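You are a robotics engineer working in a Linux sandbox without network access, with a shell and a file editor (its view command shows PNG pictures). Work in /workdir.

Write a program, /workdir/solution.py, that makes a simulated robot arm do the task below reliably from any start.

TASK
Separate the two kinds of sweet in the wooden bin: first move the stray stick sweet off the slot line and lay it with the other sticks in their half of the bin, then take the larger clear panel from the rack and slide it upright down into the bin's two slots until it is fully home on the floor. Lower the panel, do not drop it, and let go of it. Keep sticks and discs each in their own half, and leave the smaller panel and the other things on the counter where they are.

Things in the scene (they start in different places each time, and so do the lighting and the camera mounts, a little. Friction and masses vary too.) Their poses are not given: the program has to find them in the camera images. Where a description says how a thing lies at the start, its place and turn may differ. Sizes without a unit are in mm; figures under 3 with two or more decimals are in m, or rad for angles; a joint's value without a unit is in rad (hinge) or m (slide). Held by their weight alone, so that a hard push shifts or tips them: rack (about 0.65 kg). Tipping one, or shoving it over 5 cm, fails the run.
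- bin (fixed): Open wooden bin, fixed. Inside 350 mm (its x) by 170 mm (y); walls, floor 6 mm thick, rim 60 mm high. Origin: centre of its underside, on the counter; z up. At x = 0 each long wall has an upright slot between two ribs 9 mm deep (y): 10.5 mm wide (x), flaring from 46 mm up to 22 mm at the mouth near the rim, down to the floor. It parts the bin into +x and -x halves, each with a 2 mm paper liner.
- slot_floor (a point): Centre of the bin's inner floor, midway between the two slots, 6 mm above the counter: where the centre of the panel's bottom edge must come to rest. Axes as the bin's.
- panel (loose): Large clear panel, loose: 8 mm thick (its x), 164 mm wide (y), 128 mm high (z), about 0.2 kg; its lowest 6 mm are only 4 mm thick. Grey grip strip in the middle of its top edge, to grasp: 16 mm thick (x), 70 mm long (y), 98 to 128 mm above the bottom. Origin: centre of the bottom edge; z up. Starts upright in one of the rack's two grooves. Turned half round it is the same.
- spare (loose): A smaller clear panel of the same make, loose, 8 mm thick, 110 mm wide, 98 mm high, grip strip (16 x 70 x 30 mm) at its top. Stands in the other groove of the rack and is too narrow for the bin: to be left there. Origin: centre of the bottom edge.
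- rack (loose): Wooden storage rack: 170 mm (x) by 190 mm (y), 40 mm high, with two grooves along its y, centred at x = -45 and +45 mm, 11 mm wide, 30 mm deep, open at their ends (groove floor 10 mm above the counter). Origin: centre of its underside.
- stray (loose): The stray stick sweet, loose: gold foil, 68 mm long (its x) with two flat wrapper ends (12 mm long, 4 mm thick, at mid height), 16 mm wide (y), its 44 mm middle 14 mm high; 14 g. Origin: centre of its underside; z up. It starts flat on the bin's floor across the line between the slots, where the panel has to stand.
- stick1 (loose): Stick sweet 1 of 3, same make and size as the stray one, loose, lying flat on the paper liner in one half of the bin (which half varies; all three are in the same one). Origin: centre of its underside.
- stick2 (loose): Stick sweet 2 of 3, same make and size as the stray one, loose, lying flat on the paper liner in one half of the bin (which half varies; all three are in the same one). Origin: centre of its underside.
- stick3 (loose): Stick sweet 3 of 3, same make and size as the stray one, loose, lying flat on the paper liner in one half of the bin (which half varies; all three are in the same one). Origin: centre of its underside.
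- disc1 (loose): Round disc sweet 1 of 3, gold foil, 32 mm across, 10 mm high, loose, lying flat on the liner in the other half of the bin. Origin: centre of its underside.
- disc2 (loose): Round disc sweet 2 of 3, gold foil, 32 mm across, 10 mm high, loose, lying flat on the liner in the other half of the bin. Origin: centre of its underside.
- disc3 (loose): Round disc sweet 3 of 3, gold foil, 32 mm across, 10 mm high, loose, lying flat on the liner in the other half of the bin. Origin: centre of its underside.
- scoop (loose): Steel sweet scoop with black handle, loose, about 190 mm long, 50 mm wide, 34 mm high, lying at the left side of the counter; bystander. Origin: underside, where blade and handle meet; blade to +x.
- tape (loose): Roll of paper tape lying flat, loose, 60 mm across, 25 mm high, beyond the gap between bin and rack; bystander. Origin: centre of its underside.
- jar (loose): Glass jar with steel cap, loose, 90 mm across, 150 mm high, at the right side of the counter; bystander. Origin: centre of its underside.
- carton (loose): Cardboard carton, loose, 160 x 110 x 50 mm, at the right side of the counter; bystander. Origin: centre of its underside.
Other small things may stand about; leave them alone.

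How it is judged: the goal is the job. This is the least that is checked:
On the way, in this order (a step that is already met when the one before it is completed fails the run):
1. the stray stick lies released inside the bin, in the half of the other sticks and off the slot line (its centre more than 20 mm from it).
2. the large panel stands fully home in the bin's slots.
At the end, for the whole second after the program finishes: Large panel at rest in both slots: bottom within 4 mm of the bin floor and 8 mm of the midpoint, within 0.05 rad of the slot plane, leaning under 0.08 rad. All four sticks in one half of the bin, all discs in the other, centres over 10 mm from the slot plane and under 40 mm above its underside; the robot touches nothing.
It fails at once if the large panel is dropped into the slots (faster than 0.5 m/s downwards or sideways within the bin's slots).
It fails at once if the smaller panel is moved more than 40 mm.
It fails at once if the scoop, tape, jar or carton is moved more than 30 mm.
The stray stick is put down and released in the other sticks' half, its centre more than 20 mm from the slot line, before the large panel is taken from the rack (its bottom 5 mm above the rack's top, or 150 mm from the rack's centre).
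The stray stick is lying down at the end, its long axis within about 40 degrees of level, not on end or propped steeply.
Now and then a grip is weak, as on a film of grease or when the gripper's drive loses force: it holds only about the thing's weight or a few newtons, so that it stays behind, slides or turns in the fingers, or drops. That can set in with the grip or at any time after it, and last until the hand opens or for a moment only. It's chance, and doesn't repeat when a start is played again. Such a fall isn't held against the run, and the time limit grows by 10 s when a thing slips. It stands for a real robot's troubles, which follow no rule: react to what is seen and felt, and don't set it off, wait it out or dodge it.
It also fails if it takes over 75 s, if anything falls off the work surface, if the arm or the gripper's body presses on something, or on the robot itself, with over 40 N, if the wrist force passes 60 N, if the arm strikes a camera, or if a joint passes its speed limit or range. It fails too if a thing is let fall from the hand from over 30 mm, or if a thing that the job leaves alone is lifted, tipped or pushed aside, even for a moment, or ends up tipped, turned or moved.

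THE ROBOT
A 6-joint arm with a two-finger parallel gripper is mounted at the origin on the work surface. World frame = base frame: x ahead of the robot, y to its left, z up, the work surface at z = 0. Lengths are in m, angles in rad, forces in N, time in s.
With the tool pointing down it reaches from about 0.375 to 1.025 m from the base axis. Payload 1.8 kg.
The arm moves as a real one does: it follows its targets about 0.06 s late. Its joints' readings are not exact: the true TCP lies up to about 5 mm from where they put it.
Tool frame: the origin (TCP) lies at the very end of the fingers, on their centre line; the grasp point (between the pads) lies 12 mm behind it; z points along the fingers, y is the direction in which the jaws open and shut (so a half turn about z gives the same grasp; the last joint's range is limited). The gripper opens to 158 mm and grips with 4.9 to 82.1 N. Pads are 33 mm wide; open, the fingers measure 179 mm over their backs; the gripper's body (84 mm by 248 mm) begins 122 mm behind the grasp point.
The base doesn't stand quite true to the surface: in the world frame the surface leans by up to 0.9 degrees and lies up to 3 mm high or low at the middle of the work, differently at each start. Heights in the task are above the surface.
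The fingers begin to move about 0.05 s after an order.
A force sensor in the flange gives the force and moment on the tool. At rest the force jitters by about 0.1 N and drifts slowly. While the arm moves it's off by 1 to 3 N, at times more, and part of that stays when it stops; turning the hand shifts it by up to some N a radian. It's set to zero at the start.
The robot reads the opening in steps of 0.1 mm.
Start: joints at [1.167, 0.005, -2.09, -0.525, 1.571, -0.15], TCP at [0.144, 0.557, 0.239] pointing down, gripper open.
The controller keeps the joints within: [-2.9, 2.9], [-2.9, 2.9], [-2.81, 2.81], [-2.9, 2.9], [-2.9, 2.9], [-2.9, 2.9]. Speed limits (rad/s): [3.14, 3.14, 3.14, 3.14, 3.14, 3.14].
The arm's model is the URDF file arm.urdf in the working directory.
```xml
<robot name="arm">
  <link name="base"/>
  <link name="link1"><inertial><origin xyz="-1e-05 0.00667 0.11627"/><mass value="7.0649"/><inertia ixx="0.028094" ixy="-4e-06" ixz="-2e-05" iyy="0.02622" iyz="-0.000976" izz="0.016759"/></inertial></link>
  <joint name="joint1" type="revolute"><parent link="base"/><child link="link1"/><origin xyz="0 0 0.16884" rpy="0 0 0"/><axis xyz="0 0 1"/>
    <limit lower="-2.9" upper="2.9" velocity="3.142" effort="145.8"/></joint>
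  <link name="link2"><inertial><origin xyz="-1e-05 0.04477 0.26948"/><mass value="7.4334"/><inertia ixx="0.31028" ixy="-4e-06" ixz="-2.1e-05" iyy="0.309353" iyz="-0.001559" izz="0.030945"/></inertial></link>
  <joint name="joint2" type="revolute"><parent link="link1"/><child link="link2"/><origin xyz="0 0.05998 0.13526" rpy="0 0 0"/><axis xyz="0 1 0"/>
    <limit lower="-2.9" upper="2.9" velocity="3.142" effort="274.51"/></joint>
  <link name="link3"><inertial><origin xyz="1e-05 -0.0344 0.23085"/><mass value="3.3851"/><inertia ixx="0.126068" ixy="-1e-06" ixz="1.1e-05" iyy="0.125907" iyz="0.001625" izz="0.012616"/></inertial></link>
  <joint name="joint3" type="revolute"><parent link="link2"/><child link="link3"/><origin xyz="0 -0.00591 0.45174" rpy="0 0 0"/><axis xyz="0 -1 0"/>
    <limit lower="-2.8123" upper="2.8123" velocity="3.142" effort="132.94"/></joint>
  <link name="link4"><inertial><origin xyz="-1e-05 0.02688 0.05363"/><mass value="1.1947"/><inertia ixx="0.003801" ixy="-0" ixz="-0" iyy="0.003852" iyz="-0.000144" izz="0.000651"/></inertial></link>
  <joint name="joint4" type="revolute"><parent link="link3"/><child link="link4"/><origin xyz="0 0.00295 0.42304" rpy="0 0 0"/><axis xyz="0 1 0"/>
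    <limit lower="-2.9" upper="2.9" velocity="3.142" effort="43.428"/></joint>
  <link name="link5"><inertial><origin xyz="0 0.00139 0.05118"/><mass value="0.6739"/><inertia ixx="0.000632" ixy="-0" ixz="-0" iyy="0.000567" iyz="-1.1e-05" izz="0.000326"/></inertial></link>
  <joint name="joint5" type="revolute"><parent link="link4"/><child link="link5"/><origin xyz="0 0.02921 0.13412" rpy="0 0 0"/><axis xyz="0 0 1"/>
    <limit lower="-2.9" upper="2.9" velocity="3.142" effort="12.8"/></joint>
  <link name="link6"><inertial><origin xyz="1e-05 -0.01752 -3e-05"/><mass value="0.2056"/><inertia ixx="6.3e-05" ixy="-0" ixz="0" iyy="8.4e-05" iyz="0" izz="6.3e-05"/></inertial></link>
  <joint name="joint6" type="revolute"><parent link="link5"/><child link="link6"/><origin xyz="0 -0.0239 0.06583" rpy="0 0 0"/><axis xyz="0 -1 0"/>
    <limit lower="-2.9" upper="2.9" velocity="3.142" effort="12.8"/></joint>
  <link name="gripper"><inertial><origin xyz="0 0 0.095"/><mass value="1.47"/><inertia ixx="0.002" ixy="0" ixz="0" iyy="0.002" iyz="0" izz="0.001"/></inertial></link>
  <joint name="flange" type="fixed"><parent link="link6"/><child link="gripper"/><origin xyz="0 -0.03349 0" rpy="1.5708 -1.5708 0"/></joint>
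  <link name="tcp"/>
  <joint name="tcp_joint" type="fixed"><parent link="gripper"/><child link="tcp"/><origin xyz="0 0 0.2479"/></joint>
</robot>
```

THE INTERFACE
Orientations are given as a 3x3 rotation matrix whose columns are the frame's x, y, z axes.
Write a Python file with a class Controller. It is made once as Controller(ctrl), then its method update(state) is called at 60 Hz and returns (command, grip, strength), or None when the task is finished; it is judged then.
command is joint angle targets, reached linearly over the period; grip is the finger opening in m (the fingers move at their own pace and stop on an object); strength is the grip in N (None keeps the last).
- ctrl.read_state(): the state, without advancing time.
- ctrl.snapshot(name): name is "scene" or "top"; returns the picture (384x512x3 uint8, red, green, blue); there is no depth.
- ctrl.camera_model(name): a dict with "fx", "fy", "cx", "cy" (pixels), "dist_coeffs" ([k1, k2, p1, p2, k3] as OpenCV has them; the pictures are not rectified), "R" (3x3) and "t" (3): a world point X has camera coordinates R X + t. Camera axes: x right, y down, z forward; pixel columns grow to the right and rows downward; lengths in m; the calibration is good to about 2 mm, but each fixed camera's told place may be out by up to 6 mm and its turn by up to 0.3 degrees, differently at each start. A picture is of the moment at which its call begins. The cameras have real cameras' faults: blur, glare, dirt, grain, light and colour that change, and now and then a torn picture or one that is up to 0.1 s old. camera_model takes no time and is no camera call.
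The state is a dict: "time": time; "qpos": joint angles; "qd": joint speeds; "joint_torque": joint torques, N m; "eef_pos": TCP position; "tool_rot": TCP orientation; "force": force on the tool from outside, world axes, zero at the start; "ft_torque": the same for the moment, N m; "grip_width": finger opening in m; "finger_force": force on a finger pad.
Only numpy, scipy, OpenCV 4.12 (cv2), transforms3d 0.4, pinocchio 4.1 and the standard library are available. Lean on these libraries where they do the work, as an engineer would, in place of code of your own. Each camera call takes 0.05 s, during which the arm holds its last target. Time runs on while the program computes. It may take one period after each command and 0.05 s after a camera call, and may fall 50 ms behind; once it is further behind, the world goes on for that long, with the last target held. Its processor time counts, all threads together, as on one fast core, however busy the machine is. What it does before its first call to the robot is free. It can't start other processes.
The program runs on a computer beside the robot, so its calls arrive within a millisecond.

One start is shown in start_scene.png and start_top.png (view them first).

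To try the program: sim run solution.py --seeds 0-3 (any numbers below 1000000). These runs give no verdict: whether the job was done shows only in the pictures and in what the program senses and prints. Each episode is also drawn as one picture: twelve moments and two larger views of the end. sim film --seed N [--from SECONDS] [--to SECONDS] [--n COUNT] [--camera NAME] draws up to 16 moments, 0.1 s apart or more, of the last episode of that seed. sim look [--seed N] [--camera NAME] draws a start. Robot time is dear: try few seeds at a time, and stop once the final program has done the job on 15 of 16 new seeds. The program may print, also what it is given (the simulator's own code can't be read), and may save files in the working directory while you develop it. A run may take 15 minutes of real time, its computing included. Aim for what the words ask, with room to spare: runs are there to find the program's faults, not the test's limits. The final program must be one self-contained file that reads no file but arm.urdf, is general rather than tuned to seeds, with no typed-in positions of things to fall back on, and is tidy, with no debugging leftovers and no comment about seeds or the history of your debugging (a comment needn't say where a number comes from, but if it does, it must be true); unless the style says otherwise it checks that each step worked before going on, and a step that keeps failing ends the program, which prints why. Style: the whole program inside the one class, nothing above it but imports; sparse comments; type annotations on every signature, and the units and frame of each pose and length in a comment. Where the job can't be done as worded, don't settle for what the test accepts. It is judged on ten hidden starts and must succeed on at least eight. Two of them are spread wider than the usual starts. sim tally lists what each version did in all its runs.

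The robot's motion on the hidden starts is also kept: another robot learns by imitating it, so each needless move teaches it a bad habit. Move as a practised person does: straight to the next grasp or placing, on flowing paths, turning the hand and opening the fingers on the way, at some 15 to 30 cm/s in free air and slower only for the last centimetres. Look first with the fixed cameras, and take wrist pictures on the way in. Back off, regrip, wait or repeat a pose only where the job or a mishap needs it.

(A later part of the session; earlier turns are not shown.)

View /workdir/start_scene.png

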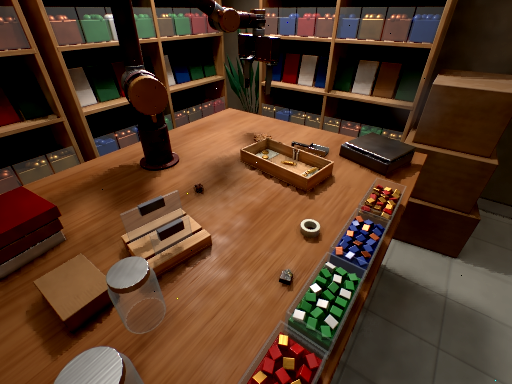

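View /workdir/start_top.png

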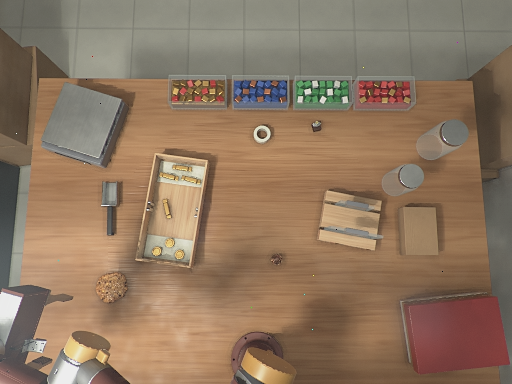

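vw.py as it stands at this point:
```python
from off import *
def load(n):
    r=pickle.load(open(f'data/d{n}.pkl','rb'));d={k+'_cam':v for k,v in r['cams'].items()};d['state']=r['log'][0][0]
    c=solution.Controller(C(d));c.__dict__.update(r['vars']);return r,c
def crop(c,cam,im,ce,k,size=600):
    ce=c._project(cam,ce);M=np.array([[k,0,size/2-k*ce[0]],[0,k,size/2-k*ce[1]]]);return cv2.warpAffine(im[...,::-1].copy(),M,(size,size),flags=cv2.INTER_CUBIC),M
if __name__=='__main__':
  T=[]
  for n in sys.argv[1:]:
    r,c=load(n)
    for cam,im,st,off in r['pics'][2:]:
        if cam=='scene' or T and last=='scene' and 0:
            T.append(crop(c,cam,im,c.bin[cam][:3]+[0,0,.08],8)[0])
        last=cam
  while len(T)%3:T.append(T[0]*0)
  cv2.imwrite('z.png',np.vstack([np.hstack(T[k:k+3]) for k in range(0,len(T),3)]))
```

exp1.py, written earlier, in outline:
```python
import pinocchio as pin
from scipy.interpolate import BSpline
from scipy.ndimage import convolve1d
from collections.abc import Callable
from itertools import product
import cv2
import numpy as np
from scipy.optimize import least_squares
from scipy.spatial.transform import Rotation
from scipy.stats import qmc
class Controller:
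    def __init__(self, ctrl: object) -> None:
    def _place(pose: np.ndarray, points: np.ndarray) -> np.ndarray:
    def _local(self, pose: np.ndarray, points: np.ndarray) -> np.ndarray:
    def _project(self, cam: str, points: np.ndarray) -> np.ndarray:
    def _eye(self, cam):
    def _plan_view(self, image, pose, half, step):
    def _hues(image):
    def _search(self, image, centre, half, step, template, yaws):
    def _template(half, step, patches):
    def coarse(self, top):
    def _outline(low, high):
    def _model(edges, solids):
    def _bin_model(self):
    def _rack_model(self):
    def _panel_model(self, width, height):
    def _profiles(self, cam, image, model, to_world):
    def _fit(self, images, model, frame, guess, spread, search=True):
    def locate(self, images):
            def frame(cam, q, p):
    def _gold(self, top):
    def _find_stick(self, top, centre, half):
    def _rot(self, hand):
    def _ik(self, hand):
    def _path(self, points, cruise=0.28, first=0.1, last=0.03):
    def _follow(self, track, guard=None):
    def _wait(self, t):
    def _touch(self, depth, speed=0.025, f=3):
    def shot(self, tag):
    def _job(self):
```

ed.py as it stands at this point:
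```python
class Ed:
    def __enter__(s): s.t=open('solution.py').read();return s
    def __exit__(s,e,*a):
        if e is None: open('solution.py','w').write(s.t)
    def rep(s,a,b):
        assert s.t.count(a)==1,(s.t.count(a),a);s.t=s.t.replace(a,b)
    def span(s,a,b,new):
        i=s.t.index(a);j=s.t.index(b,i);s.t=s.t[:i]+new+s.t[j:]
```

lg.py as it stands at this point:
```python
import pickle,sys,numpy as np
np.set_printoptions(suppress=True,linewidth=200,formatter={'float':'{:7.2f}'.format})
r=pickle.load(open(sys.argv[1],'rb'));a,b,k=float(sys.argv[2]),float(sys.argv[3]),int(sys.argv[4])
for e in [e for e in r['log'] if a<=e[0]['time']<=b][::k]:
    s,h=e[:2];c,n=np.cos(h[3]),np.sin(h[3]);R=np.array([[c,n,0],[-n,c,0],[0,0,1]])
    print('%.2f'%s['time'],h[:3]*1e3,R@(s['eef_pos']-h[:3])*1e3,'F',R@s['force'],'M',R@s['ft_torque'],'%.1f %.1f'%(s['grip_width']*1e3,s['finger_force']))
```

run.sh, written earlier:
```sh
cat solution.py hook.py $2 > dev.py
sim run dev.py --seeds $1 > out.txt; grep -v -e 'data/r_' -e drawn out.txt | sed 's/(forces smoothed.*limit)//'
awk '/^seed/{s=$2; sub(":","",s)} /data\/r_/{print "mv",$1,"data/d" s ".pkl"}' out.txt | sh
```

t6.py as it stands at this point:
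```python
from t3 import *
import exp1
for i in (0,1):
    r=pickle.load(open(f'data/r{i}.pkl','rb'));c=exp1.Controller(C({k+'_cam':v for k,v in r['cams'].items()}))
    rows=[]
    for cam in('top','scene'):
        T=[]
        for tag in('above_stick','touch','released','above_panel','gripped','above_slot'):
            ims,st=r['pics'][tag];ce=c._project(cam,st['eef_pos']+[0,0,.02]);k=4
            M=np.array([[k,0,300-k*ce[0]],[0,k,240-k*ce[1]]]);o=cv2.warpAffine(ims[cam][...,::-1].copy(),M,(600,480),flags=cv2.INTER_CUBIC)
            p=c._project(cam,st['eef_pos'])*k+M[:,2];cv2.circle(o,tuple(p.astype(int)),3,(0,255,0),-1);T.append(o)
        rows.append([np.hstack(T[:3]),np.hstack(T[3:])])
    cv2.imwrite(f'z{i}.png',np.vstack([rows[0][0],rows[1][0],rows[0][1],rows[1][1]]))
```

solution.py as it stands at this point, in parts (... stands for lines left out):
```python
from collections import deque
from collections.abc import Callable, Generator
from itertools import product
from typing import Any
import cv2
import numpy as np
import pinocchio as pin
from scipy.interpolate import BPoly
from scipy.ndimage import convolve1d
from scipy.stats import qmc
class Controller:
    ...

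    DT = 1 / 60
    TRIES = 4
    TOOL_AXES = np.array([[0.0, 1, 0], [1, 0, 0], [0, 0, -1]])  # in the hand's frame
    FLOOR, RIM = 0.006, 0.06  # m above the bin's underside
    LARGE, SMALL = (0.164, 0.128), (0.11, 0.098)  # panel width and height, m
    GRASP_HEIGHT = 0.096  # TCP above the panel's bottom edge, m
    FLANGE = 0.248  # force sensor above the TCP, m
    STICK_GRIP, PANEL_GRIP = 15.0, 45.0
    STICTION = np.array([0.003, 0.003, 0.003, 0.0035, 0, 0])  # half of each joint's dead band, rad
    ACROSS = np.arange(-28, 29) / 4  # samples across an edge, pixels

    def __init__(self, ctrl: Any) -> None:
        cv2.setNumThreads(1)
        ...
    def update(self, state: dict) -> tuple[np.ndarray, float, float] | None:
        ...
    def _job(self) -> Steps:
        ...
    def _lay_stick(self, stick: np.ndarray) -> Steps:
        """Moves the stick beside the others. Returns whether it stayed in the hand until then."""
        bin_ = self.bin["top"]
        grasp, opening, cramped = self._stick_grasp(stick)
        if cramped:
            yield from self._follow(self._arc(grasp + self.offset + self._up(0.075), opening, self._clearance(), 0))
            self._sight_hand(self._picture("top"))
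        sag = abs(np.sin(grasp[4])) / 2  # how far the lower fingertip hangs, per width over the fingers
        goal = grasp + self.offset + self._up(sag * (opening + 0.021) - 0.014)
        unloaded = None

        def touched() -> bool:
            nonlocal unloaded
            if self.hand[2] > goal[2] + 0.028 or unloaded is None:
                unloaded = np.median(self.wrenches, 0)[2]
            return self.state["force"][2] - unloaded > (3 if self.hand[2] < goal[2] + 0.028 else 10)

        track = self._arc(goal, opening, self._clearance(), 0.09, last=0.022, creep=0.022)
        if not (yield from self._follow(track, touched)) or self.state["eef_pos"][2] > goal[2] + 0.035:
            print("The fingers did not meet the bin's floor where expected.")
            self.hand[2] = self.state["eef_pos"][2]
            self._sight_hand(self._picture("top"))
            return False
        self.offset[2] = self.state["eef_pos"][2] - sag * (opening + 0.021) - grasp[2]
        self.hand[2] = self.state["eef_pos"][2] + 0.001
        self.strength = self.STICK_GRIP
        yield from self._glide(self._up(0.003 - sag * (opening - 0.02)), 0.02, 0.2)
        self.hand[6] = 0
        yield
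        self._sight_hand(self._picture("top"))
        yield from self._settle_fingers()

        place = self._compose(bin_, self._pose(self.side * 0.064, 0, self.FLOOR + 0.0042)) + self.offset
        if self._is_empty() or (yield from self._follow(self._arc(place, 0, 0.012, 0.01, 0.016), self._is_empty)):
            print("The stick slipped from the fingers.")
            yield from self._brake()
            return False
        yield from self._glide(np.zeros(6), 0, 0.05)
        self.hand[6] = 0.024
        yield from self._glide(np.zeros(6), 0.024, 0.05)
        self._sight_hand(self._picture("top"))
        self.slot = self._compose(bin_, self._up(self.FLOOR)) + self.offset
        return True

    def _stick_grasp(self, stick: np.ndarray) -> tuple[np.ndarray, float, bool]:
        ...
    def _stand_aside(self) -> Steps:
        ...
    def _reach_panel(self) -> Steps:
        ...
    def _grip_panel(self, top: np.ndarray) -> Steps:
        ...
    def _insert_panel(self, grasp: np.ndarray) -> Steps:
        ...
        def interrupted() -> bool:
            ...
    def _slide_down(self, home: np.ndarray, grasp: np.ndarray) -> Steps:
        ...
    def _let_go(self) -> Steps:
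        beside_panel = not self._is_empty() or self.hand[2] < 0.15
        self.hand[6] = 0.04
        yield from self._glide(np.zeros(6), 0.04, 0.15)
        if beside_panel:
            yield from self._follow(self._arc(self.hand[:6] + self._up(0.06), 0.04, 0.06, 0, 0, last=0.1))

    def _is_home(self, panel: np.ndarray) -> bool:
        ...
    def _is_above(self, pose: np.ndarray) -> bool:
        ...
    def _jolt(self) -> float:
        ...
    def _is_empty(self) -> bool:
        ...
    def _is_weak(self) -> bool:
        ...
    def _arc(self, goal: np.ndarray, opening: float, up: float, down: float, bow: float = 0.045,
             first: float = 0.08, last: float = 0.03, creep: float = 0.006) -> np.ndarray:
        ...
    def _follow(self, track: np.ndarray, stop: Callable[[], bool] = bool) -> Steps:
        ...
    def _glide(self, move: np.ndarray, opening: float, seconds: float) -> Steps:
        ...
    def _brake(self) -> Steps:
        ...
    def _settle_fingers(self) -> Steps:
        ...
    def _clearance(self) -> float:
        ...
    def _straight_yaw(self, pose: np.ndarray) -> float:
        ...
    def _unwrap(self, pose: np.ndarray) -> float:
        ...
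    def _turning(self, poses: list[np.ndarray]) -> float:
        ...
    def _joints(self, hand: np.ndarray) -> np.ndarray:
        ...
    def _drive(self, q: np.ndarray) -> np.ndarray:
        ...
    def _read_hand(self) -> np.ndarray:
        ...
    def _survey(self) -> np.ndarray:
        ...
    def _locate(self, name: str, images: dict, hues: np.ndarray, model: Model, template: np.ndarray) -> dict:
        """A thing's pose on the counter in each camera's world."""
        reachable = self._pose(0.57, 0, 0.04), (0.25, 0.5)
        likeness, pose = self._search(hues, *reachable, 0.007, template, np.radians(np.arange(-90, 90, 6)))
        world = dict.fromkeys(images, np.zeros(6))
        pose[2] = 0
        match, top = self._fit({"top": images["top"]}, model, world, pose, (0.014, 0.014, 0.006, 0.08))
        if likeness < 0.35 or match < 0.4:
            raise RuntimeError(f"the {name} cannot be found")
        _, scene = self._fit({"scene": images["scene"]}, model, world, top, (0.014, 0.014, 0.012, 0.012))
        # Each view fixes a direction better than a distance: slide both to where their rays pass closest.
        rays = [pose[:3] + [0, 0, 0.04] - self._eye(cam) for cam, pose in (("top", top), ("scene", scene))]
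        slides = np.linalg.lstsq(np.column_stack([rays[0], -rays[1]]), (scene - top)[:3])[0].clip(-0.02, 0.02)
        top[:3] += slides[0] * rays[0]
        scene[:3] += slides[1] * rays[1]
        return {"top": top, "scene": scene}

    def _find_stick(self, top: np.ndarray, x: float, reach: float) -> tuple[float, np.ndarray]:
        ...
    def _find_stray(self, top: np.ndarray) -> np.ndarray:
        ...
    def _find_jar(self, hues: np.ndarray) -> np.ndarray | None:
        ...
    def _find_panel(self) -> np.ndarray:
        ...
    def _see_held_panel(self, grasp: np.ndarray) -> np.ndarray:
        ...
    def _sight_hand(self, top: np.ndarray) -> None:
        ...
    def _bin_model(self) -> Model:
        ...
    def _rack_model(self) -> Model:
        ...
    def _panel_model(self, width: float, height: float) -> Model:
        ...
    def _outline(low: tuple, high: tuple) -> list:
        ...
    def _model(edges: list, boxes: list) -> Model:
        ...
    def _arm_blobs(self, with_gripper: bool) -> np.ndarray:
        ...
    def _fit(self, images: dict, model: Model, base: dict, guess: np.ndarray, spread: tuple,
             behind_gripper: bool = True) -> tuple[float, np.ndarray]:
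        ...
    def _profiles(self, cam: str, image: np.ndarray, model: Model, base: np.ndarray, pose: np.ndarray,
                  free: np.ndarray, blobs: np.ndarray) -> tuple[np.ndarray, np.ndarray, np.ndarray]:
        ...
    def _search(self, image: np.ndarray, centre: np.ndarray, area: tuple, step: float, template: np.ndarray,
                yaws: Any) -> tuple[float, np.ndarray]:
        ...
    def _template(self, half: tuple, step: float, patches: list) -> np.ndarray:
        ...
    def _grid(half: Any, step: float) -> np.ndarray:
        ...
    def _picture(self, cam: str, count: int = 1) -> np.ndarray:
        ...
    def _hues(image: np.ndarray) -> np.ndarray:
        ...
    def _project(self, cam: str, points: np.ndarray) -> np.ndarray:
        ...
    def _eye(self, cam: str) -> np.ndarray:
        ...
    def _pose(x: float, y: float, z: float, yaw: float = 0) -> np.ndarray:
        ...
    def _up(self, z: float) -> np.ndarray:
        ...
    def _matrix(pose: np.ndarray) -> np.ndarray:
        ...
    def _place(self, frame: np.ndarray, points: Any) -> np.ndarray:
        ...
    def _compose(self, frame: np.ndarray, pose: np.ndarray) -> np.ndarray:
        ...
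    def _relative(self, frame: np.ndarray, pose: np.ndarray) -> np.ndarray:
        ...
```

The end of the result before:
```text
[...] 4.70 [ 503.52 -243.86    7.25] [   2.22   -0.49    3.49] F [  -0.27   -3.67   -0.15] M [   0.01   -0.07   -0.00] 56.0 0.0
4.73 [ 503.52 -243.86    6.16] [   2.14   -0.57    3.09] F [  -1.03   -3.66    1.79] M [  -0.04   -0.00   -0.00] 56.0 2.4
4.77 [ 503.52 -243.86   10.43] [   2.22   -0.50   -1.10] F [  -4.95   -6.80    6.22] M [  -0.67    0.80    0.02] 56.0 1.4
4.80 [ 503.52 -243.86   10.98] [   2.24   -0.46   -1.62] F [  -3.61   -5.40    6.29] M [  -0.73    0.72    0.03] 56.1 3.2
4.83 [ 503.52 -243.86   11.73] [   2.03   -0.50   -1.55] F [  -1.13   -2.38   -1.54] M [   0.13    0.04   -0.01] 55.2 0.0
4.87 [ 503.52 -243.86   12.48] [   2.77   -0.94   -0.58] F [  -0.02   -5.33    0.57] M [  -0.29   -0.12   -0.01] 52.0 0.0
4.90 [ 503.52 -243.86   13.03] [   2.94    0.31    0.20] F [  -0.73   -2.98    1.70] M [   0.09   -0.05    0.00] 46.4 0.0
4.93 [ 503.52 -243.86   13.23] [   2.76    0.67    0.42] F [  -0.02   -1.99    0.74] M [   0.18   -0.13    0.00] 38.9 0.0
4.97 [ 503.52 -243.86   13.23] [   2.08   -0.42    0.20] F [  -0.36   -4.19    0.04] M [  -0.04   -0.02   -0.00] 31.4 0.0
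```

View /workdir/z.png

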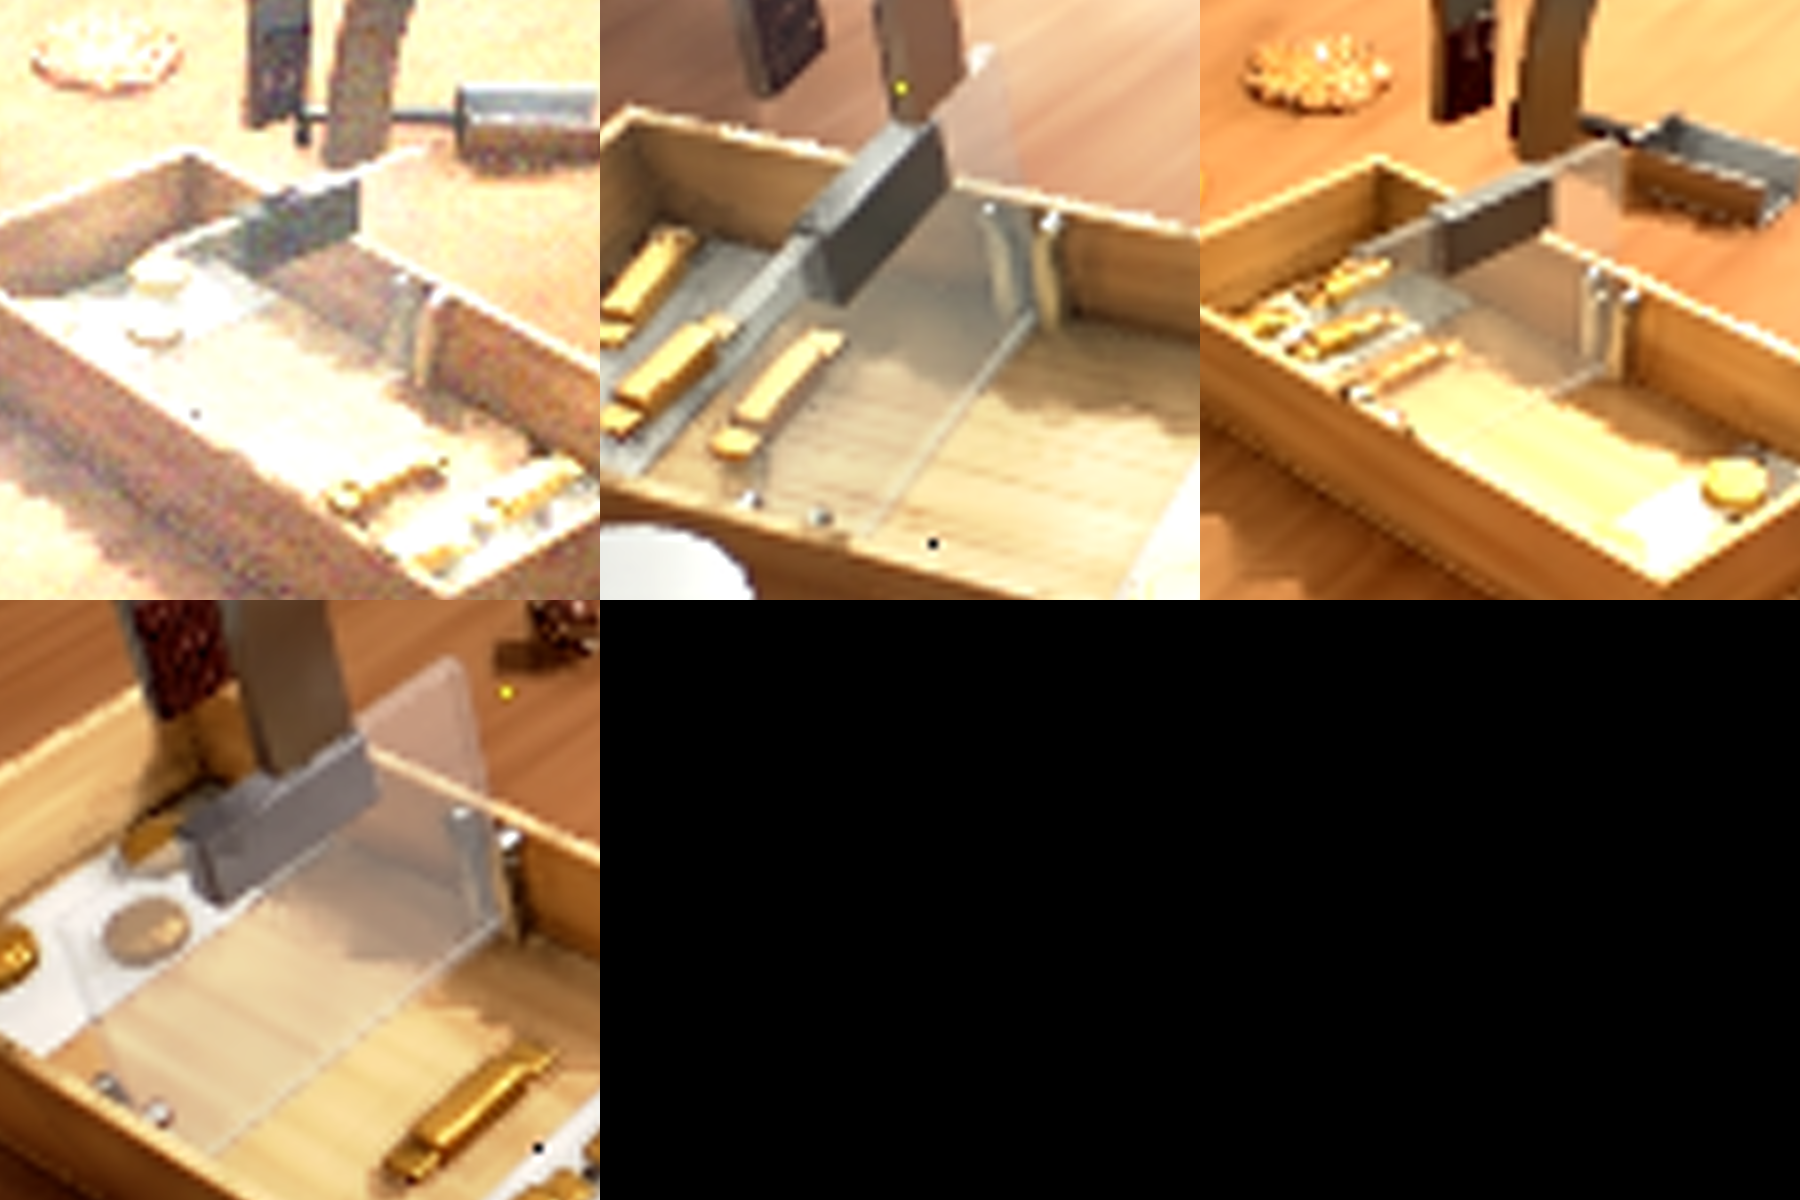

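```bash
cd /workdir; cat > t11.py <<'E'
from vw import *
for n in range(4):
    r,c=load(n)
    for cam,im,st,off in r['pics'][2:]:
        if cam!='top':break
        c.state=st;c.offset=off.copy();top=im.astype(np.float32);c._sight_hand(top);h=c._read_hand()
        con=np.repeat(c._hues(top)[..., :1] * 100 + 100, 3, axis=2);out=[]
        m=c._model(c._outline((-0.118, -0.024, 0.245), (0.118, 0.024, 0.245)),[])
        for pcs in (m[0],):
            sl,stg,w=c._profiles('top',con,(pcs,m[1]),h-c.offset,np.zeros(6),np.diag([.001,.001,0,0,0,0])[:2],c._arm_blobs(False))
        for name,sel,ax in(('x+',m[0][:,:,0].min(1)>.11,0),('x-',m[0][:,:,0].max(1)<-.11,0),('y+',m[0][:,:,1].min(1)>.02,1),('y-',m[0][:,:,1].max(1)<-.02,1)):
            sl,stg,w=c._profiles('top',con,(m[0][sel],m[1]),h-c.offset,np.zeros(6),np.diag([.001,.001,0,0,0,0])[:2],c._arm_blobs(False))
            out.append(name+' '+' '.join('%.1f(%.1f)'%(c.ACROSS[18+np.argmax(s[18:-18])]/k[ax],s.max()) for s,k in zip(stg,sl)))
        print(n,'%.1f'%st['time'],' | '.join(out))
# plate height from the scene camera at the moment of touching the floor
import exp1
T=[]
for i in(0,1):
    r=pickle.load(open(f'data/r{i}.pkl','rb'));_,c=load(i)
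    for tag in('touch','released'):
        ims,c.state=r['pics'][tag];c.offset=np.zeros(6);c.offset[2]=r['pics']['touch'][1]['eef_pos'][2]-c.bin['top'][2]-.006;c._sight_hand(ims['top'].astype(np.float32))
        h=c._compose(c.bin['scene'],c._relative(c.bin['top'],c._read_hand()-c.offset))
        o,M=crop(c,'scene',ims['scene'],h[:3]+[0,0,.245],7,700)
        for e in c._outline((-0.118, -0.024, 0.245), (0.118, 0.024, 0.245)):
            for p in c._project('scene',c._place(h,np.linspace(*e,8)))*7+M[:,2]: cv2.circle(o,tuple(p.round().astype(int)),2,(0,255,0),-1)
        T.append(o[200:500])
cv2.imwrite('z.png',np.vstack([np.hstack(T[:2]),np.hstack(T[2:])]))
E
python3 t11.py
```

View /workdir/z.png

```text
0 4.5 x+ 0.0(0.7) | x-  | y+ -1.4(0.7) | y- -0.0(0.7)
0 6.2 x+ 0.0(0.7) | x-  | y+ -1.4(0.7) -0.0(0.6) | y- -0.0(0.7) -0.0(0.7)
0 8.7 x+ 0.0(0.8) | x-  | y+ -0.0(0.7) -0.0(0.7) | y- -1.3(0.7) 1.9(0.7)
0 15.2 x+ 0.0(0.7) | x-  | y+ -1.8(0.7) -0.0(0.6) | y- -0.0(0.7) -0.0(0.7)
1 5.0 x+ 1.5(0.7) | x- -0.7(0.8) | y+ -1.4(0.5) -0.7(0.6) -0.0(0.6) | y- -0.0(0.7) 0.7(0.6)
1 7.0 x+ 2.9(0.7) | x- -0.7(0.8) | y+ -0.7(0.7) -0.0(0.7) -0.0(0.7) | y- -0.0(0.6) -0.0(0.6) -0.0(0.7)
1 9.9 x+ 0.0(0.7) | x-  | y+ -0.7(0.7) | y- -0.0(0.7) 0.7(0.7)
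1 16.4 x+ 2.5(0.7) | x- 0.0(0.7) | y+ -0.0(0.8) -0.0(0.8) | y- -0.0(0.7) -0.0(0.7)
2 4.5 x+ 0.7(0.8) | x- -0.7(0.8) | y+ -0.0(0.8) -0.0(0.8) -0.0(0.7) | y- -0.0(0.7) 1.5(0.6) 0.7(0.7)
2 6.6 x+ 0.0(0.7) | x- 0.0(0.7) | y+ -0.0(0.7) 0.7(0.8) | y- -0.0(0.7) -0.7(0.7)
2 9.6 x+ 0.0(0.8) | x-  | y+ -0.6(0.7) -0.0(0.7) | y- 1.3(0.7)
2 16.1 x+ 0.0(0.7) | x-  | y+ -0.6(0.7) -0.0(0.7) | y- -0.0(0.8) -0.0(0.7)
3 5.0 x+ 0.0(0.8) | x-  | y+ -0.0(0.7) -0.6(0.8) | y- -0.0(0.7)
3 6.7 x+ 0.0(0.8) | x-  | y+ -0.7(0.7) -6.8(0.8) | y- 0.7(0.7)
3 8.6 x+ 0.7(0.8) | x- -0.7(0.7) | y+ -0.0(0.8) -0.0(0.7) | y- -0.0(0.7) -0.0(0.7)
3 12.1 x+ 0.0(0.5) | x-  | y+ -0.7(0.4) 0.6(0.7) | y- -0.0(0.5) -0.0(0.6)
3 19.3 x+ 0.6(0.8) | x- -0.6(0.7) | y+ -0.0(0.8) -0.6(0.7) | y- 0.6(0.6) -0.0(0.7)
```

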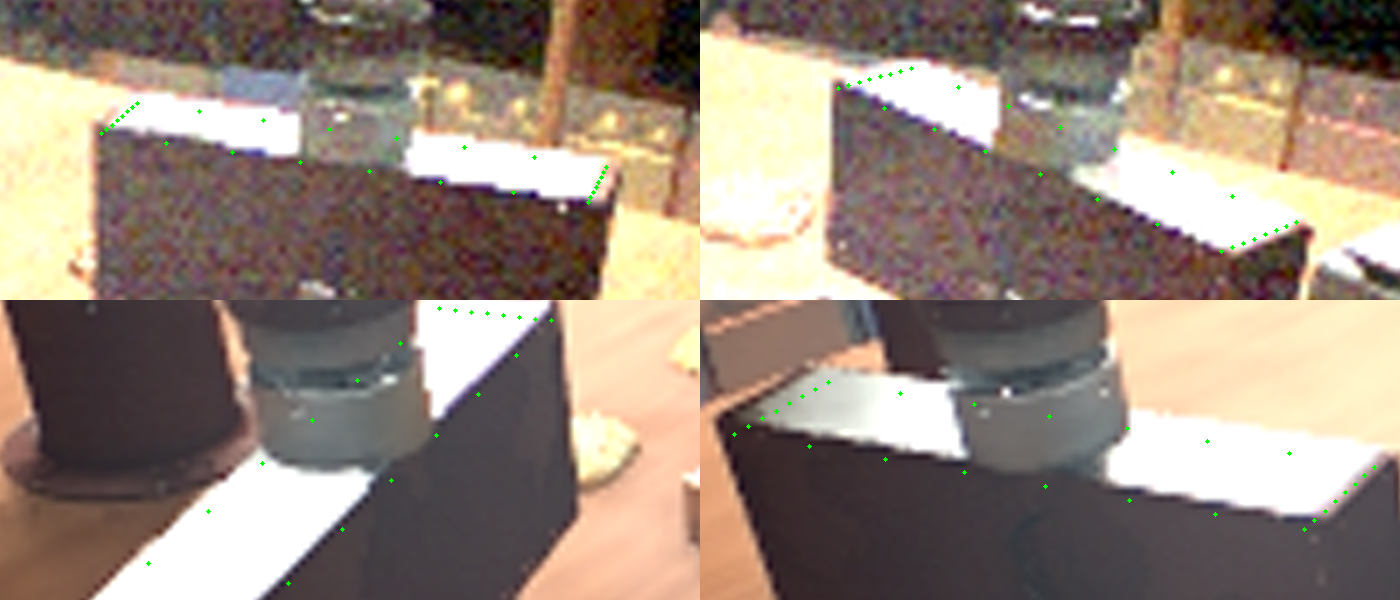

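```bash
cd /workdir; python3 - <<'E'
from ed import *
with Ed() as e:
    e.rep("(-0.118, -0.024, 0.245), (0.118, 0.024, 0.245)","(-0.118, -0.024, self.FLANGE), (0.118, 0.024, self.FLANGE)")
    e.rep("# force sensor above the TCP, m","# force sensor and top of the gripper's body above the TCP, m")
    e.span("        # Each view fixes","        return {\"top\": top",'''        ray = scene[:3] + [0, 0, 0.04] - self._eye("scene")  # its distance is poorly seen: take it from above
        scene[:3] += ray * ((top - scene)[:3] @ ray) / (ray @ ray)
''')
    e.rep("""                self.hand[2] = self.state["eef_pos"][2]
                return True""","""                yield from self._glide(self._up(self.state["eef_pos"][2] - self.hand[2] - 0.0004), 0, 0.2)
                return True""")
    e.rep("""        self.hand[6] = 0.04
        yield from self._glide(np.zeros(6), 0.04, 0.15)
""","""        self.hand[6] = self.state["grip_width"]
        yield from self._glide(np.zeros(6), 0.034, 0.3)
""")
    e.rep("self._up(0.06), 0.04, 0.06, 0, 0, last=0.1","self._up(0.06), 0.034, 0.06, 0, 0, last=0.1")
    e.rep("last=0.022, creep=0.022","last=0.024, creep=0.025")
E
sh run.sh 4-9
```

```text
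seed 4: ran (16.8 s, 0.25 s of it while the program computed)
  peaks : {'wrist_N': 10.74, 'joint_speed': 0.28}
  printed:
    0.00 stray [    4.4     1.5 -1326.5]
    0.57 grasp [539.8 270.7   1.3 -15.6   0.    0. ] (0.056, False)
    3.77 sight 0.73 [2.2 2.4 9.9]
    5.33 sight 0.74 [3.1 1.5 9.9]
    8.35 stray [  -66.      4.  -1570.8]
    8.35 sight 0.77 [5.1 1.5 9.9]
    8.77 close Fx min/max -0.5 0.8
    14.23 slide True took 2.55 grasp [ 0.8 96.1] end [ 0.5  1.3 -1.4  1.  -2.   2.9] peakF before floor [2.4 1.5 6.6]
    15.30   fit 0.63 [-1.3 -0.6  9.   0.   0.   0. ]
    15.30   fit 0.33 [-48.1  17.9   9.5  43.3   0.    0. ]
    15.30   fit 0.62 [-1.2  1.6  9.3  0.   0.  22.5]
    Done: the stick is with the others and the panel is home.
seed 5: ran (20.85 s, 0.3 s of it while the program computed)
  peaks : {'wrist_N': 11.64, 'joint_speed': 0.55}
  printed:
    0.00 stray [ 4.   4.  34.9]
    0.57 grasp [  463.4  -335.6    -4.2 -1669.3     0.      0. ] (0.056, False)
    5.55 sight 0.62 [ 3.4 -0.2  7.8]
    7.58 sight 0.70 [4.  0.6 7.8]
    11.33 stray [   62.     11.  -1570.8]
    11.33 sight 0.63 [-0.4  2.   7.8]
    11.75 close Fx min/max -0.6 0.4
    18.23 slide True took 2.85 grasp [-0.4 94.9] end [ 1.6 -4.   2.2  0.9 -1.8 -2.5] peakF before floor [2.8 2.6 7.2]
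    19.30   fit 0.57 [ 0.5 -2.4  5.5  0.   0.   0. ]
    19.30   fit 0.41 [42.5 -8.6  5.5  2.6  0.   0. ]
    19.30   fit 0.54 [-0.4  5.1  6.8  0.   0.  55.5]
    Done: the stick is with the others and the panel is home.
seed 6: ran (17.99 s, 0.29 s of it while the program computed)
  peaks : {'wrist_N': 16.27, 'joint_speed': 0.6}
  printed:
    0.00 stray [  10.4  -36.1 -244.3]
    0.61 grasp [ 495.6  264.5    8.4 1251.6    0.     0. ] (0.034, True)
    3.59 sight 0.60 [4.5 3.5 0. ]
    5.12 sight 0.70 [3.6 2.6 3.8]
    7.09 sight 0.71 [3.7 2.8 3.8]
    9.88 stray [  -64.     -4.  -1605.7]
    9.88 sight 0.72 [1.9 1.3 3.8]
    10.29 close Fx min/max -0.3 1.0
    15.43 slide True took 2.45 grasp [ 1.1 95.5] end [ 0.7  0.7  0.7  0.2 -2.8  1.3] peakF before floor [1.5 1.7 5.3]
    16.49   fit 0.53 [-5.5 -0.9  6.9  0.   0.   0. ]
    16.49   fit 0.32 [40.4  7.8  6.6 -7.5  0.   0. ]
    16.49   fit 0.52 [-5.6  4.2  8.   0.   0.  50. ]
    Done: the stick is with the others and the panel is home.
seed 7: ran (18.07 s, 0.31 s of it while the program computed)
  peaks : {'wrist_N': 15.91, 'joint_speed': 0.43}
  printed:
    0.00 stray [ -24.2    8.7 -907.6]
    0.62 grasp [ 511.8 -137.1    5.5  499.5    0.     0. ] (0.056, False)
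    5.14 sight 0.73 [3.7 1.4 2.9]
    6.89 sight 0.72 [3.2 1.7 2.9]
    9.72 stray [   63.     -1.  -1570.8]
    9.72 sight 0.76 [3.7 3.5 2.9]
    10.14 close Fx min/max -0.8 0.1
    15.51 slide True took 2.67 grasp [-1.6 95.9] end [ 1.3 -0.2 -3.7 -0.3 -3.6  0. ] peakF before floor [2.3 1.3 5.8]
    16.57   fit 0.63 [-1.1  2.2  5.   0.   0.   0. ]
    16.57   fit 0.27 [44.9  5.6  5.5 20.   0.   0. ]
    16.57   fit 0.46 [ -6.3  15.2  25.8   0.    0.  186. ]
    Done: the stick is with the others and the panel is home.
seed 8: ran (19.07 s, 0.25 s of it while the program computed)
  peaks : {'wrist_N': 18.69, 'joint_speed': 0.53}
  printed:
    0.00 stray [  8.6 -28.7 418.9]
    0.57 grasp [ 513.7  255.7    6.7 -982.9    0.     0. ] (0.037317808045167565, True)
    3.50 sight 0.66 [-0.4  4.8  0. ]
    5.12 sight 0.72 [-0.2  4.5  1.6]
    6.97 sight 0.74 [-0.6  5.2  1.6]
    10.32 stray [   63.      1.  -1570.8]
    10.32 sight 0.77 [1.9 2.9 1.6]
    10.73 close Fx min/max -2.1 0.3
    16.50 slide True took 2.53 grasp [ 1.1 96.1] end [ 1.2  0.6 -1.1 -0.1 -2.8  1.4] peakF before floor [1.8 2.  5.6]
    17.57   fit 0.54 [ 0.9 -3.7  5.3  0.   0.   0. ]
    17.57   fit 0.31 [-51.4   6.7   6.7   2.4   0.    0. ]
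    17.57   fit 0.52 [  0.8  -4.5   5.6   0.    0.  -17.3]
    Done: the stick is with the others and the panel is home.
seed 9: ran (19.29 s, 0.31 s of it while the program computed)
  peaks : {'wrist_N': 20.18, 'joint_speed': 0.63}
  printed:
    0.00 stray [ -1.  -16.   34.9]
    0.62 grasp [  522.5  -277.7     6.7 -1370.3  -220.      0. ] (0.056, False)
    5.66 sight 0.70 [-5.  -1.4  2.7]
    7.71 sight 0.71 [-4.  -3.1  2.7]
    10.76 stray [  -63.      4.  -1605.7]
    10.76 sight 0.74 [-6.1 -0.   2.7]
    11.18 close Fx min/max -0.5 0.2
    16.73 slide True took 2.57 grasp [-3.1 95.4] end [ 1.  -1.2 -1.8 -0.5 -2.3 -2.5] peakF before floor [2.5 3.1 6.9]
    17.79   fit 0.47 [ 3.3 -2.5  7.5  0.   0.   0. ]
    17.79   fit 0.23 [-50.1  21.1  10.  -12.4   0.    0. ]
    17.79   fit 0.44 [  2.1   3.4  48.8   0.    0.  151.3]
    Done: the stick is with the others and the panel is home.
6 run
```

```bash
cd /workdir; cat > sl.py <<'E'
from vw import *
# panel-insertion traces: x,y (measured, about the start), force z, force x from moment, against time
im=np.full((250*((len(sys.argv))//2),1900,3),255,np.uint8)
for k,n in enumerate(sys.argv[1:]):
    r,c=load(n);L=r['log'];t=np.array([e[0]['time'] for e in L]);P=np.array([e[0]['eef_pos'] for e in L]);H=np.array([e[1][:3] for e in L])
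    F=np.array([np.r_[e[0]['force'],e[0]['ft_torque']] for e in L]);ax=c._matrix(c.slot);m=t>t[-1]-4.2
    p=(P[m]-c.slot[:3])@ax*1e3;h=(H[m]-c.slot[:3])@ax*1e3;i=np.argmax(p[:,2]<162);f=F[m]-F[m][i];x0,y0=950*(k%2),125+250*(k//2)
    for y,s,col in((p[:,0]-h[i,0],20,(0,0,255)),(p[:,1]-h[i,1],20,(0,160,0)),(p[:,2]-96,1.5,(0,0,0)),(f[:,2],10,(255,0,0)),(-(f[:,3:]@ax)[:,1]/.344,20,(255,0,255)),(0*t[m],1,(180,180,180))):
        cv2.polylines(im,[np.c_[x0+(t[m]-t[m][0])*220,y0-(y*s).clip(-120,120)].astype(np.int32)],False,col)
    cv2.putText(im,n,(x0+5,y0+110),0,.7,(0,0,0))
cv2.imwrite('z.png',im)
E
python3 sl.py 4 5 6 7 8 9 0 1; python3 lg.py data/d6.pkl 15.1 15.9 2
```

View /workdir/z.png

```text
15.11 [ 491.69  305.21  108.12] [  -0.00    0.26    1.65] F [  -0.98    0.62   -1.90] M [  -0.02    0.04   -0.01] 15.9 44.6
15.14 [ 491.69  305.21  107.39] [  -0.02    0.33    1.67] F [  -0.22    0.40   -1.35] M [  -0.01    0.02   -0.00] 15.9 44.6
15.18 [ 491.68  305.21  107.00] [   0.29    0.23    1.54] F [  -1.51   -1.81    1.32] M [  -0.15    0.20    0.08] 15.9 44.6
15.21 [ 491.55  305.16  107.00] [   1.05    0.53    1.55] F [  -1.85   -1.73    2.91] M [  -0.31    0.57    0.02] 15.8 44.7
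15.24 [ 491.55  305.16  107.07] [   1.41    0.60    1.34] F [  -3.18   -2.99    8.70] M [  -0.69    1.09    0.05] 15.8 44.8
15.28 [ 491.55  305.16  107.26] [   1.21    0.68    1.18] F [  -2.34   -1.29    3.13] M [  -0.27    0.54    0.04] 15.8 44.8
15.31 [ 491.55  305.16  107.53] [   1.19    0.66    0.90] F [  -2.23   -2.44    4.95] M [  -0.42    0.57    0.03] 15.8 44.8
15.34 [ 491.55  305.16  107.79] [   1.24    0.82    0.68] F [  -1.66   -1.05    3.27] M [  -0.26    0.51    0.05] 15.8 44.8
15.38 [ 491.55  305.16  107.99] [   1.05    0.77    0.46] F [  -0.91   -0.39    0.91] M [   0.02    0.14    0.05] 15.8 44.8
15.41 [ 491.55  305.16  108.06] [   0.92    0.76    0.39] F [  -0.46    0.11    0.64] M [   0.05   -0.05   -0.01] 15.8 44.8
15.44 [ 491.55  305.16  108.06] [   0.92    0.81    0.41] F [  -0.30    0.72    0.23] M [   0.08   -0.13   -0.02] 15.8 44.8
15.47 [ 491.55  305.16  108.06] [   0.90    0.71    0.35] F [  -0.22    0.11    1.54] M [   0.20   -0.18   -0.00] 15.8 44.8
15.51 [ 491.55  305.16  108.06] [   0.80    0.68    0.33] F [  -0.47    0.15    1.37] M [   0.07    0.07    0.00] 16.1 10.1
15.54 [ 491.55  305.16  108.06] [   0.57    0.51    0.15] F [  -0.52   -0.05    0.76] M [  -0.06   -0.03   -0.01] 16.8 0.0
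15.57 [ 491.55  305.16  108.06] [   0.09    0.41   -0.25] F [  -1.13    0.72    0.14] M [   0.03    0.05   -0.01] 18.4 0.0
15.61 [ 491.55  305.16  108.06] [  -0.07    0.01   -0.54] F [  -0.63   -0.20   -0.49] M [  -0.08    0.00   -0.01] 20.6 0.0
15.64 [ 491.55  305.16  108.06] [  -0.07   -0.02   -0.54] F [  -1.06   -0.06    0.02] M [  -0.04    0.01   -0.01] 23.2 0.0
15.68 [ 491.55  305.16  108.06] [   0.10    0.17   -0.29] F [   0.02   -0.07    0.46] M [  -0.05   -0.02   -0.01] 26.1 0.0
15.71 [ 491.55  305.16  108.06] [   0.14    0.38   -0.13] F [  -0.40    0.72    0.60] M [   0.03   -0.02   -0.00] 28.7 0.0
15.74 [ 491.55  305.16  108.12] [   0.10    0.26   -0.20] F [  -0.31    0.57    0.62] M [   0.00   -0.00   -0.00] 31.0 0.0
15.78 [ 491.55  305.16  108.36] [   0.05    0.04   -0.47] F [  -0.29    0.26    0.23] M [  -0.06    0.01    0.00] 32.5 0.0
15.81 [ 491.55  305.16  108.94] [   0.07    0.13   -0.92] F [  -0.41    0.14   -0.17] M [  -0.02    0.01    0.01] 33.2 0.0
15.84 [ 491.55  305.16  110.03] [   0.03    0.21   -1.77] F [  -0.02    0.68   -0.32] M [   0.01   -0.03    0.00] 33.7 0.0
15.88 [ 491.55  305.16  111.77] [  -0.24    0.04   -3.19] F [  -0.26    0.16   -0.31] M [   0.02   -0.04    0.00] 33.8 0.0
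```

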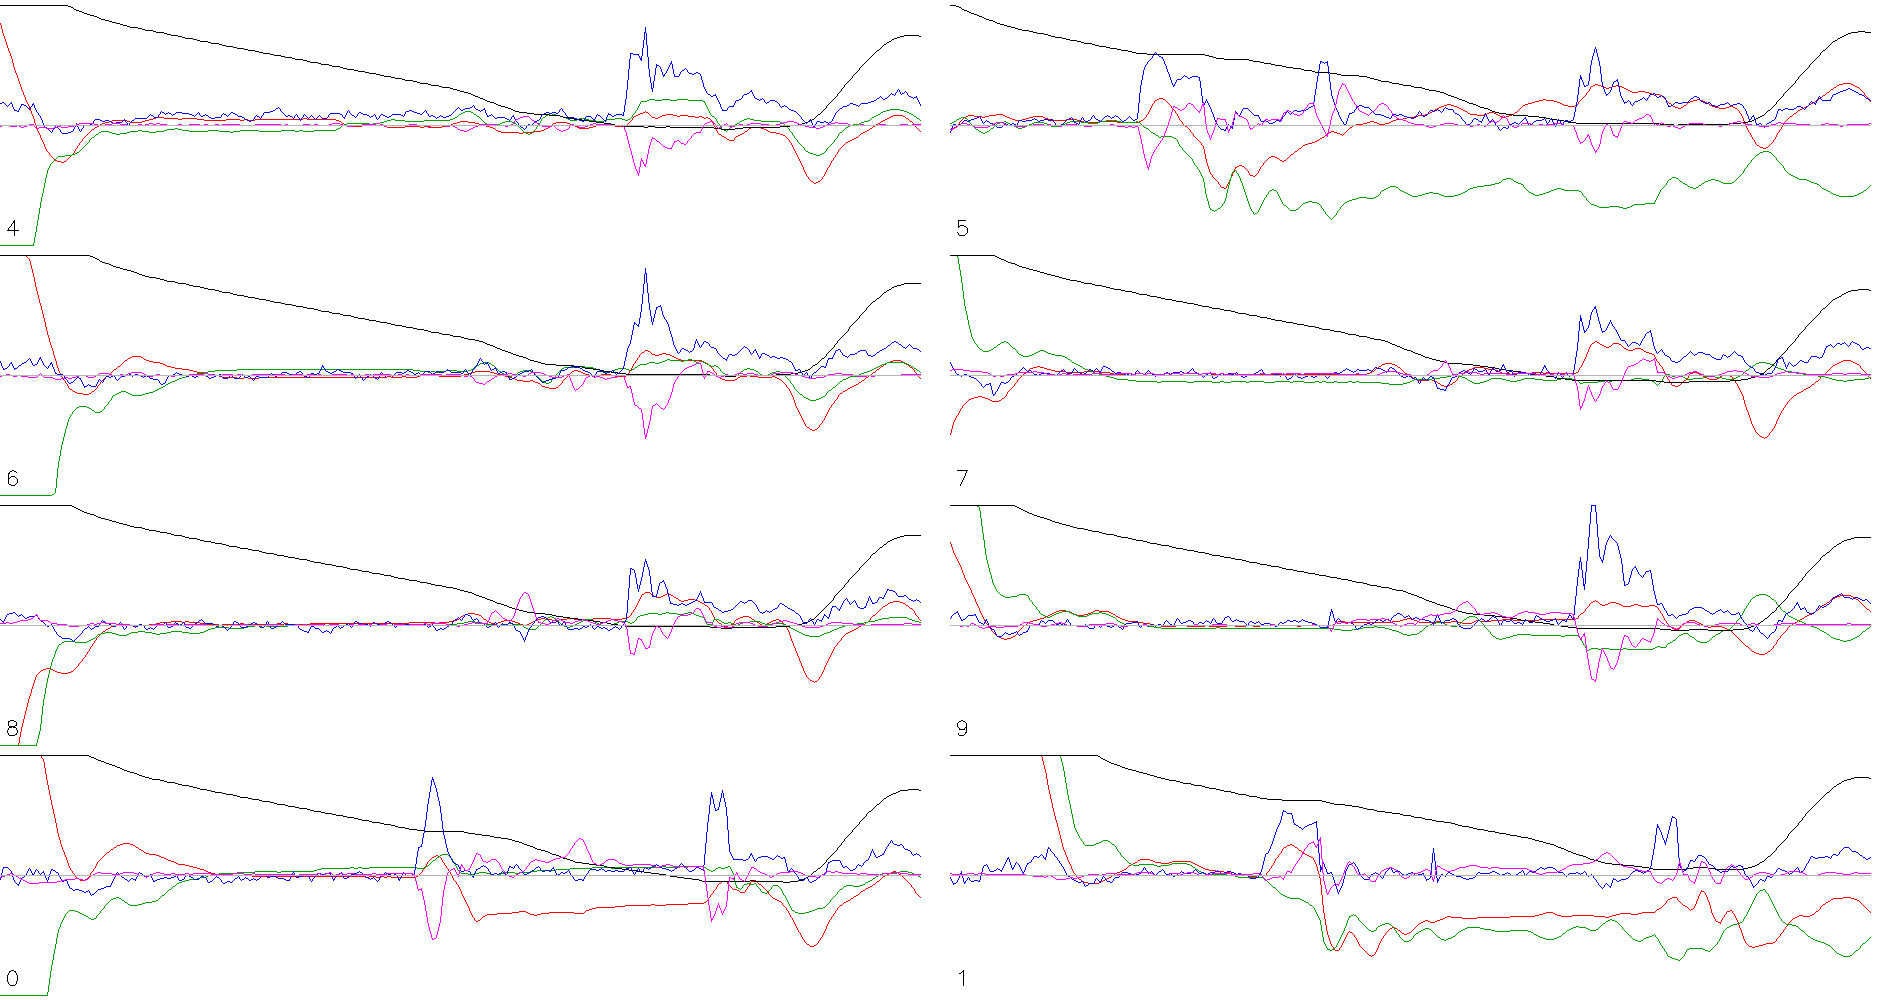

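```bash
cd /workdir; cat > t12.py <<'E'
from vw import *
for n in range(10):
    r,c=load(n);ims={p[0]:p[1].astype(np.float32) for p in r['pics'][-2:]};c.state=r['pics'][-1][2]
    ff=np.array([e[0]['finger_force'] for e in r['log']]);w=np.array([e[0]['grip_width'] for e in r['log']]);g=np.array([e[1][6] for e in r['log']])
    print(n,'weak ticks',((g==0)&(abs(w-.016)<.0004)&(ff<6)).sum())
    strip=(-0.008,-0.035,.098),(0.008,0.035,.128)
    full=c._model(c._outline((-.004,-.082,0),(.004,.082,.128))+c._outline(*strip),[strip])
    for name,m in(('old',c._panel_model(.164,.128)),('full',full)):
        home=c._fit(ims,m,c.bin,c._up(.006),(.002,.003,.002,0,.06))
        wrong=[c._fit(ims,m,c.bin,c._up(.006+dz),(.002,.003,.002,0,.06))[0] for dz in(-.034,-.05)]
        m2=(m[0]-[0,0,.108],m[1]-[0,0,.108])
        wide=c._fit(ims,m2,c.bin,c._up(.108+.03),(.006,.012,.035,0,0,.3))
        print('  ',name,'%.2f'%home[0],home[1]*1e3,np.array(wrong)*100,'wide %.2f'%wide[0],(wide[1]-c._up(.108))*1e3)
E
python3 t12.py
```

```text
0 weak ticks 0
   old 0.48 [ -0.2  -3.5   6.3   0.  -38.3   0. ] [34.8 31.7] wide 0.46 [ 5.7  1.7 14.5  0.   0.  53. ]
   full 0.42 [  0.3  -3.1   6.4   0.  -41.9   0. ] [34.7 34.1] wide 0.41 [-1.5 -5.5  8.6  0.   0.  39.5]
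1 weak ticks 0
   old 0.55 [ -0.2  -0.3   6.9   0.  -28.    0. ] [38.8 40.6] wide 0.58 [-3.7  0.2  7.5  0.   0.  49. ]
   full 0.51 [ -1.7  -0.3   7.2   0.  -14.4   0. ] [35.6 35.6] wide 0.50 [ -4.5  -4.    7.4   0.    0.  -90.5]
2 weak ticks 102
   old 0.63 [ -1.5  -3.8   5.9   0.  -40.8   0. ] [44.3 38.4] wide 0.63 [-6.7 -3.1  6.8  0.   0.  43.8]
   full 0.52 [  0.7  -4.6   6.5   0.  -57.5   0. ] [40.4 36.3] wide 0.52 [ 1.3 -1.3 12.2  0.   0.  53.2]
3 weak ticks 0
   old 0.53 [-0.3  1.2  6.1  0.  -4.6  0. ] [38.5 35. ] wide 0.52 [ -0.4   2.8   5.7   0.    0.  -65.9]
   full 0.51 [  1.8   1.2   6.5   0.  -24.    0. ] [35.8 33.1] wide 0.50 [ 0.2  0.5  7.2  0.   0.  27.8]
4 weak ticks 0
   old 0.61 [  0.3  -0.7   8.4   0.  -13.7   0. ] [47.1 39.5] wide 0.62 [-1.2 -0.8  9.3  0.   0.  23.7]
   full 0.53 [  1.2  -0.5   8.5   0.  -21.3   0. ] [41.6 35.1] wide 0.54 [-1.3 -0.8  9.5  0.   0.  43.8]
5 weak ticks 0
   old 0.57 [-0.2 -2.4  5.6  0.   5.4  0. ] [44.3 46.3] wide 0.57 [ 0.5 -2.3  5.6  0.   0.  -9. ]
   full 0.51 [ 1.3 -1.7  5.3  0.  -8.3  0. ] [38.6 38.2] wide 0.49 [  0.7  -1.9   7.5   0.    0.  -49.4]
6 weak ticks 0
   old 0.51 [ -0.7  -1.    6.5   0.  -40.5   0. ] [40.  29.8] wide 0.52 [-5.7 -1.3  7.4  0.   0.  41.3]
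   full 0.45 [ -2.3  -0.7   6.4   0.  -25.6   0. ] [38.5 30.3] wide 0.45 [-5.3 -0.8  7.7  0.   0.  37.5]
7 weak ticks 0
   old 0.63 [-2.2  1.5  4.3  0.  16.3  0. ] [44.8 44.6] wide 0.53 [ -2.1   1.    7.9   0.    0.  125.3]
   full 0.58 [  2.3   0.6   6.1   0.  -21.6   0. ] [41.2 42.3] wide 0.59 [-1.2  1.4  4.8  0.   0.  56.9]
8 weak ticks 0
   old 0.54 [ 1.4 -3.5  5.4  0.  -4.3  0. ] [34.9 33.3] wide 0.53 [ 0.6  0.4  5.7  0.   0.  24.6]
   full 0.44 [0.4 0.4 5.7 0.  0.9 0. ] [33.3 30.5] wide 0.43 [ 0.9 -5.2  5.7  0.   0.  21.3]
9 weak ticks 0
   old 0.50 [-1.4 -1.2  5.   0.  43.5  0. ] [38.2 38.3] wide 0.44 [ -1.5 -10.   43.9   0.    0.  144.5]
   full 0.45 [-0.6 -1.2  5.1  0.  36.1  0. ] [34.6 35.1] wide 0.44 [ 3.1 -4.7  7.4  0.   0.  60.8]
```

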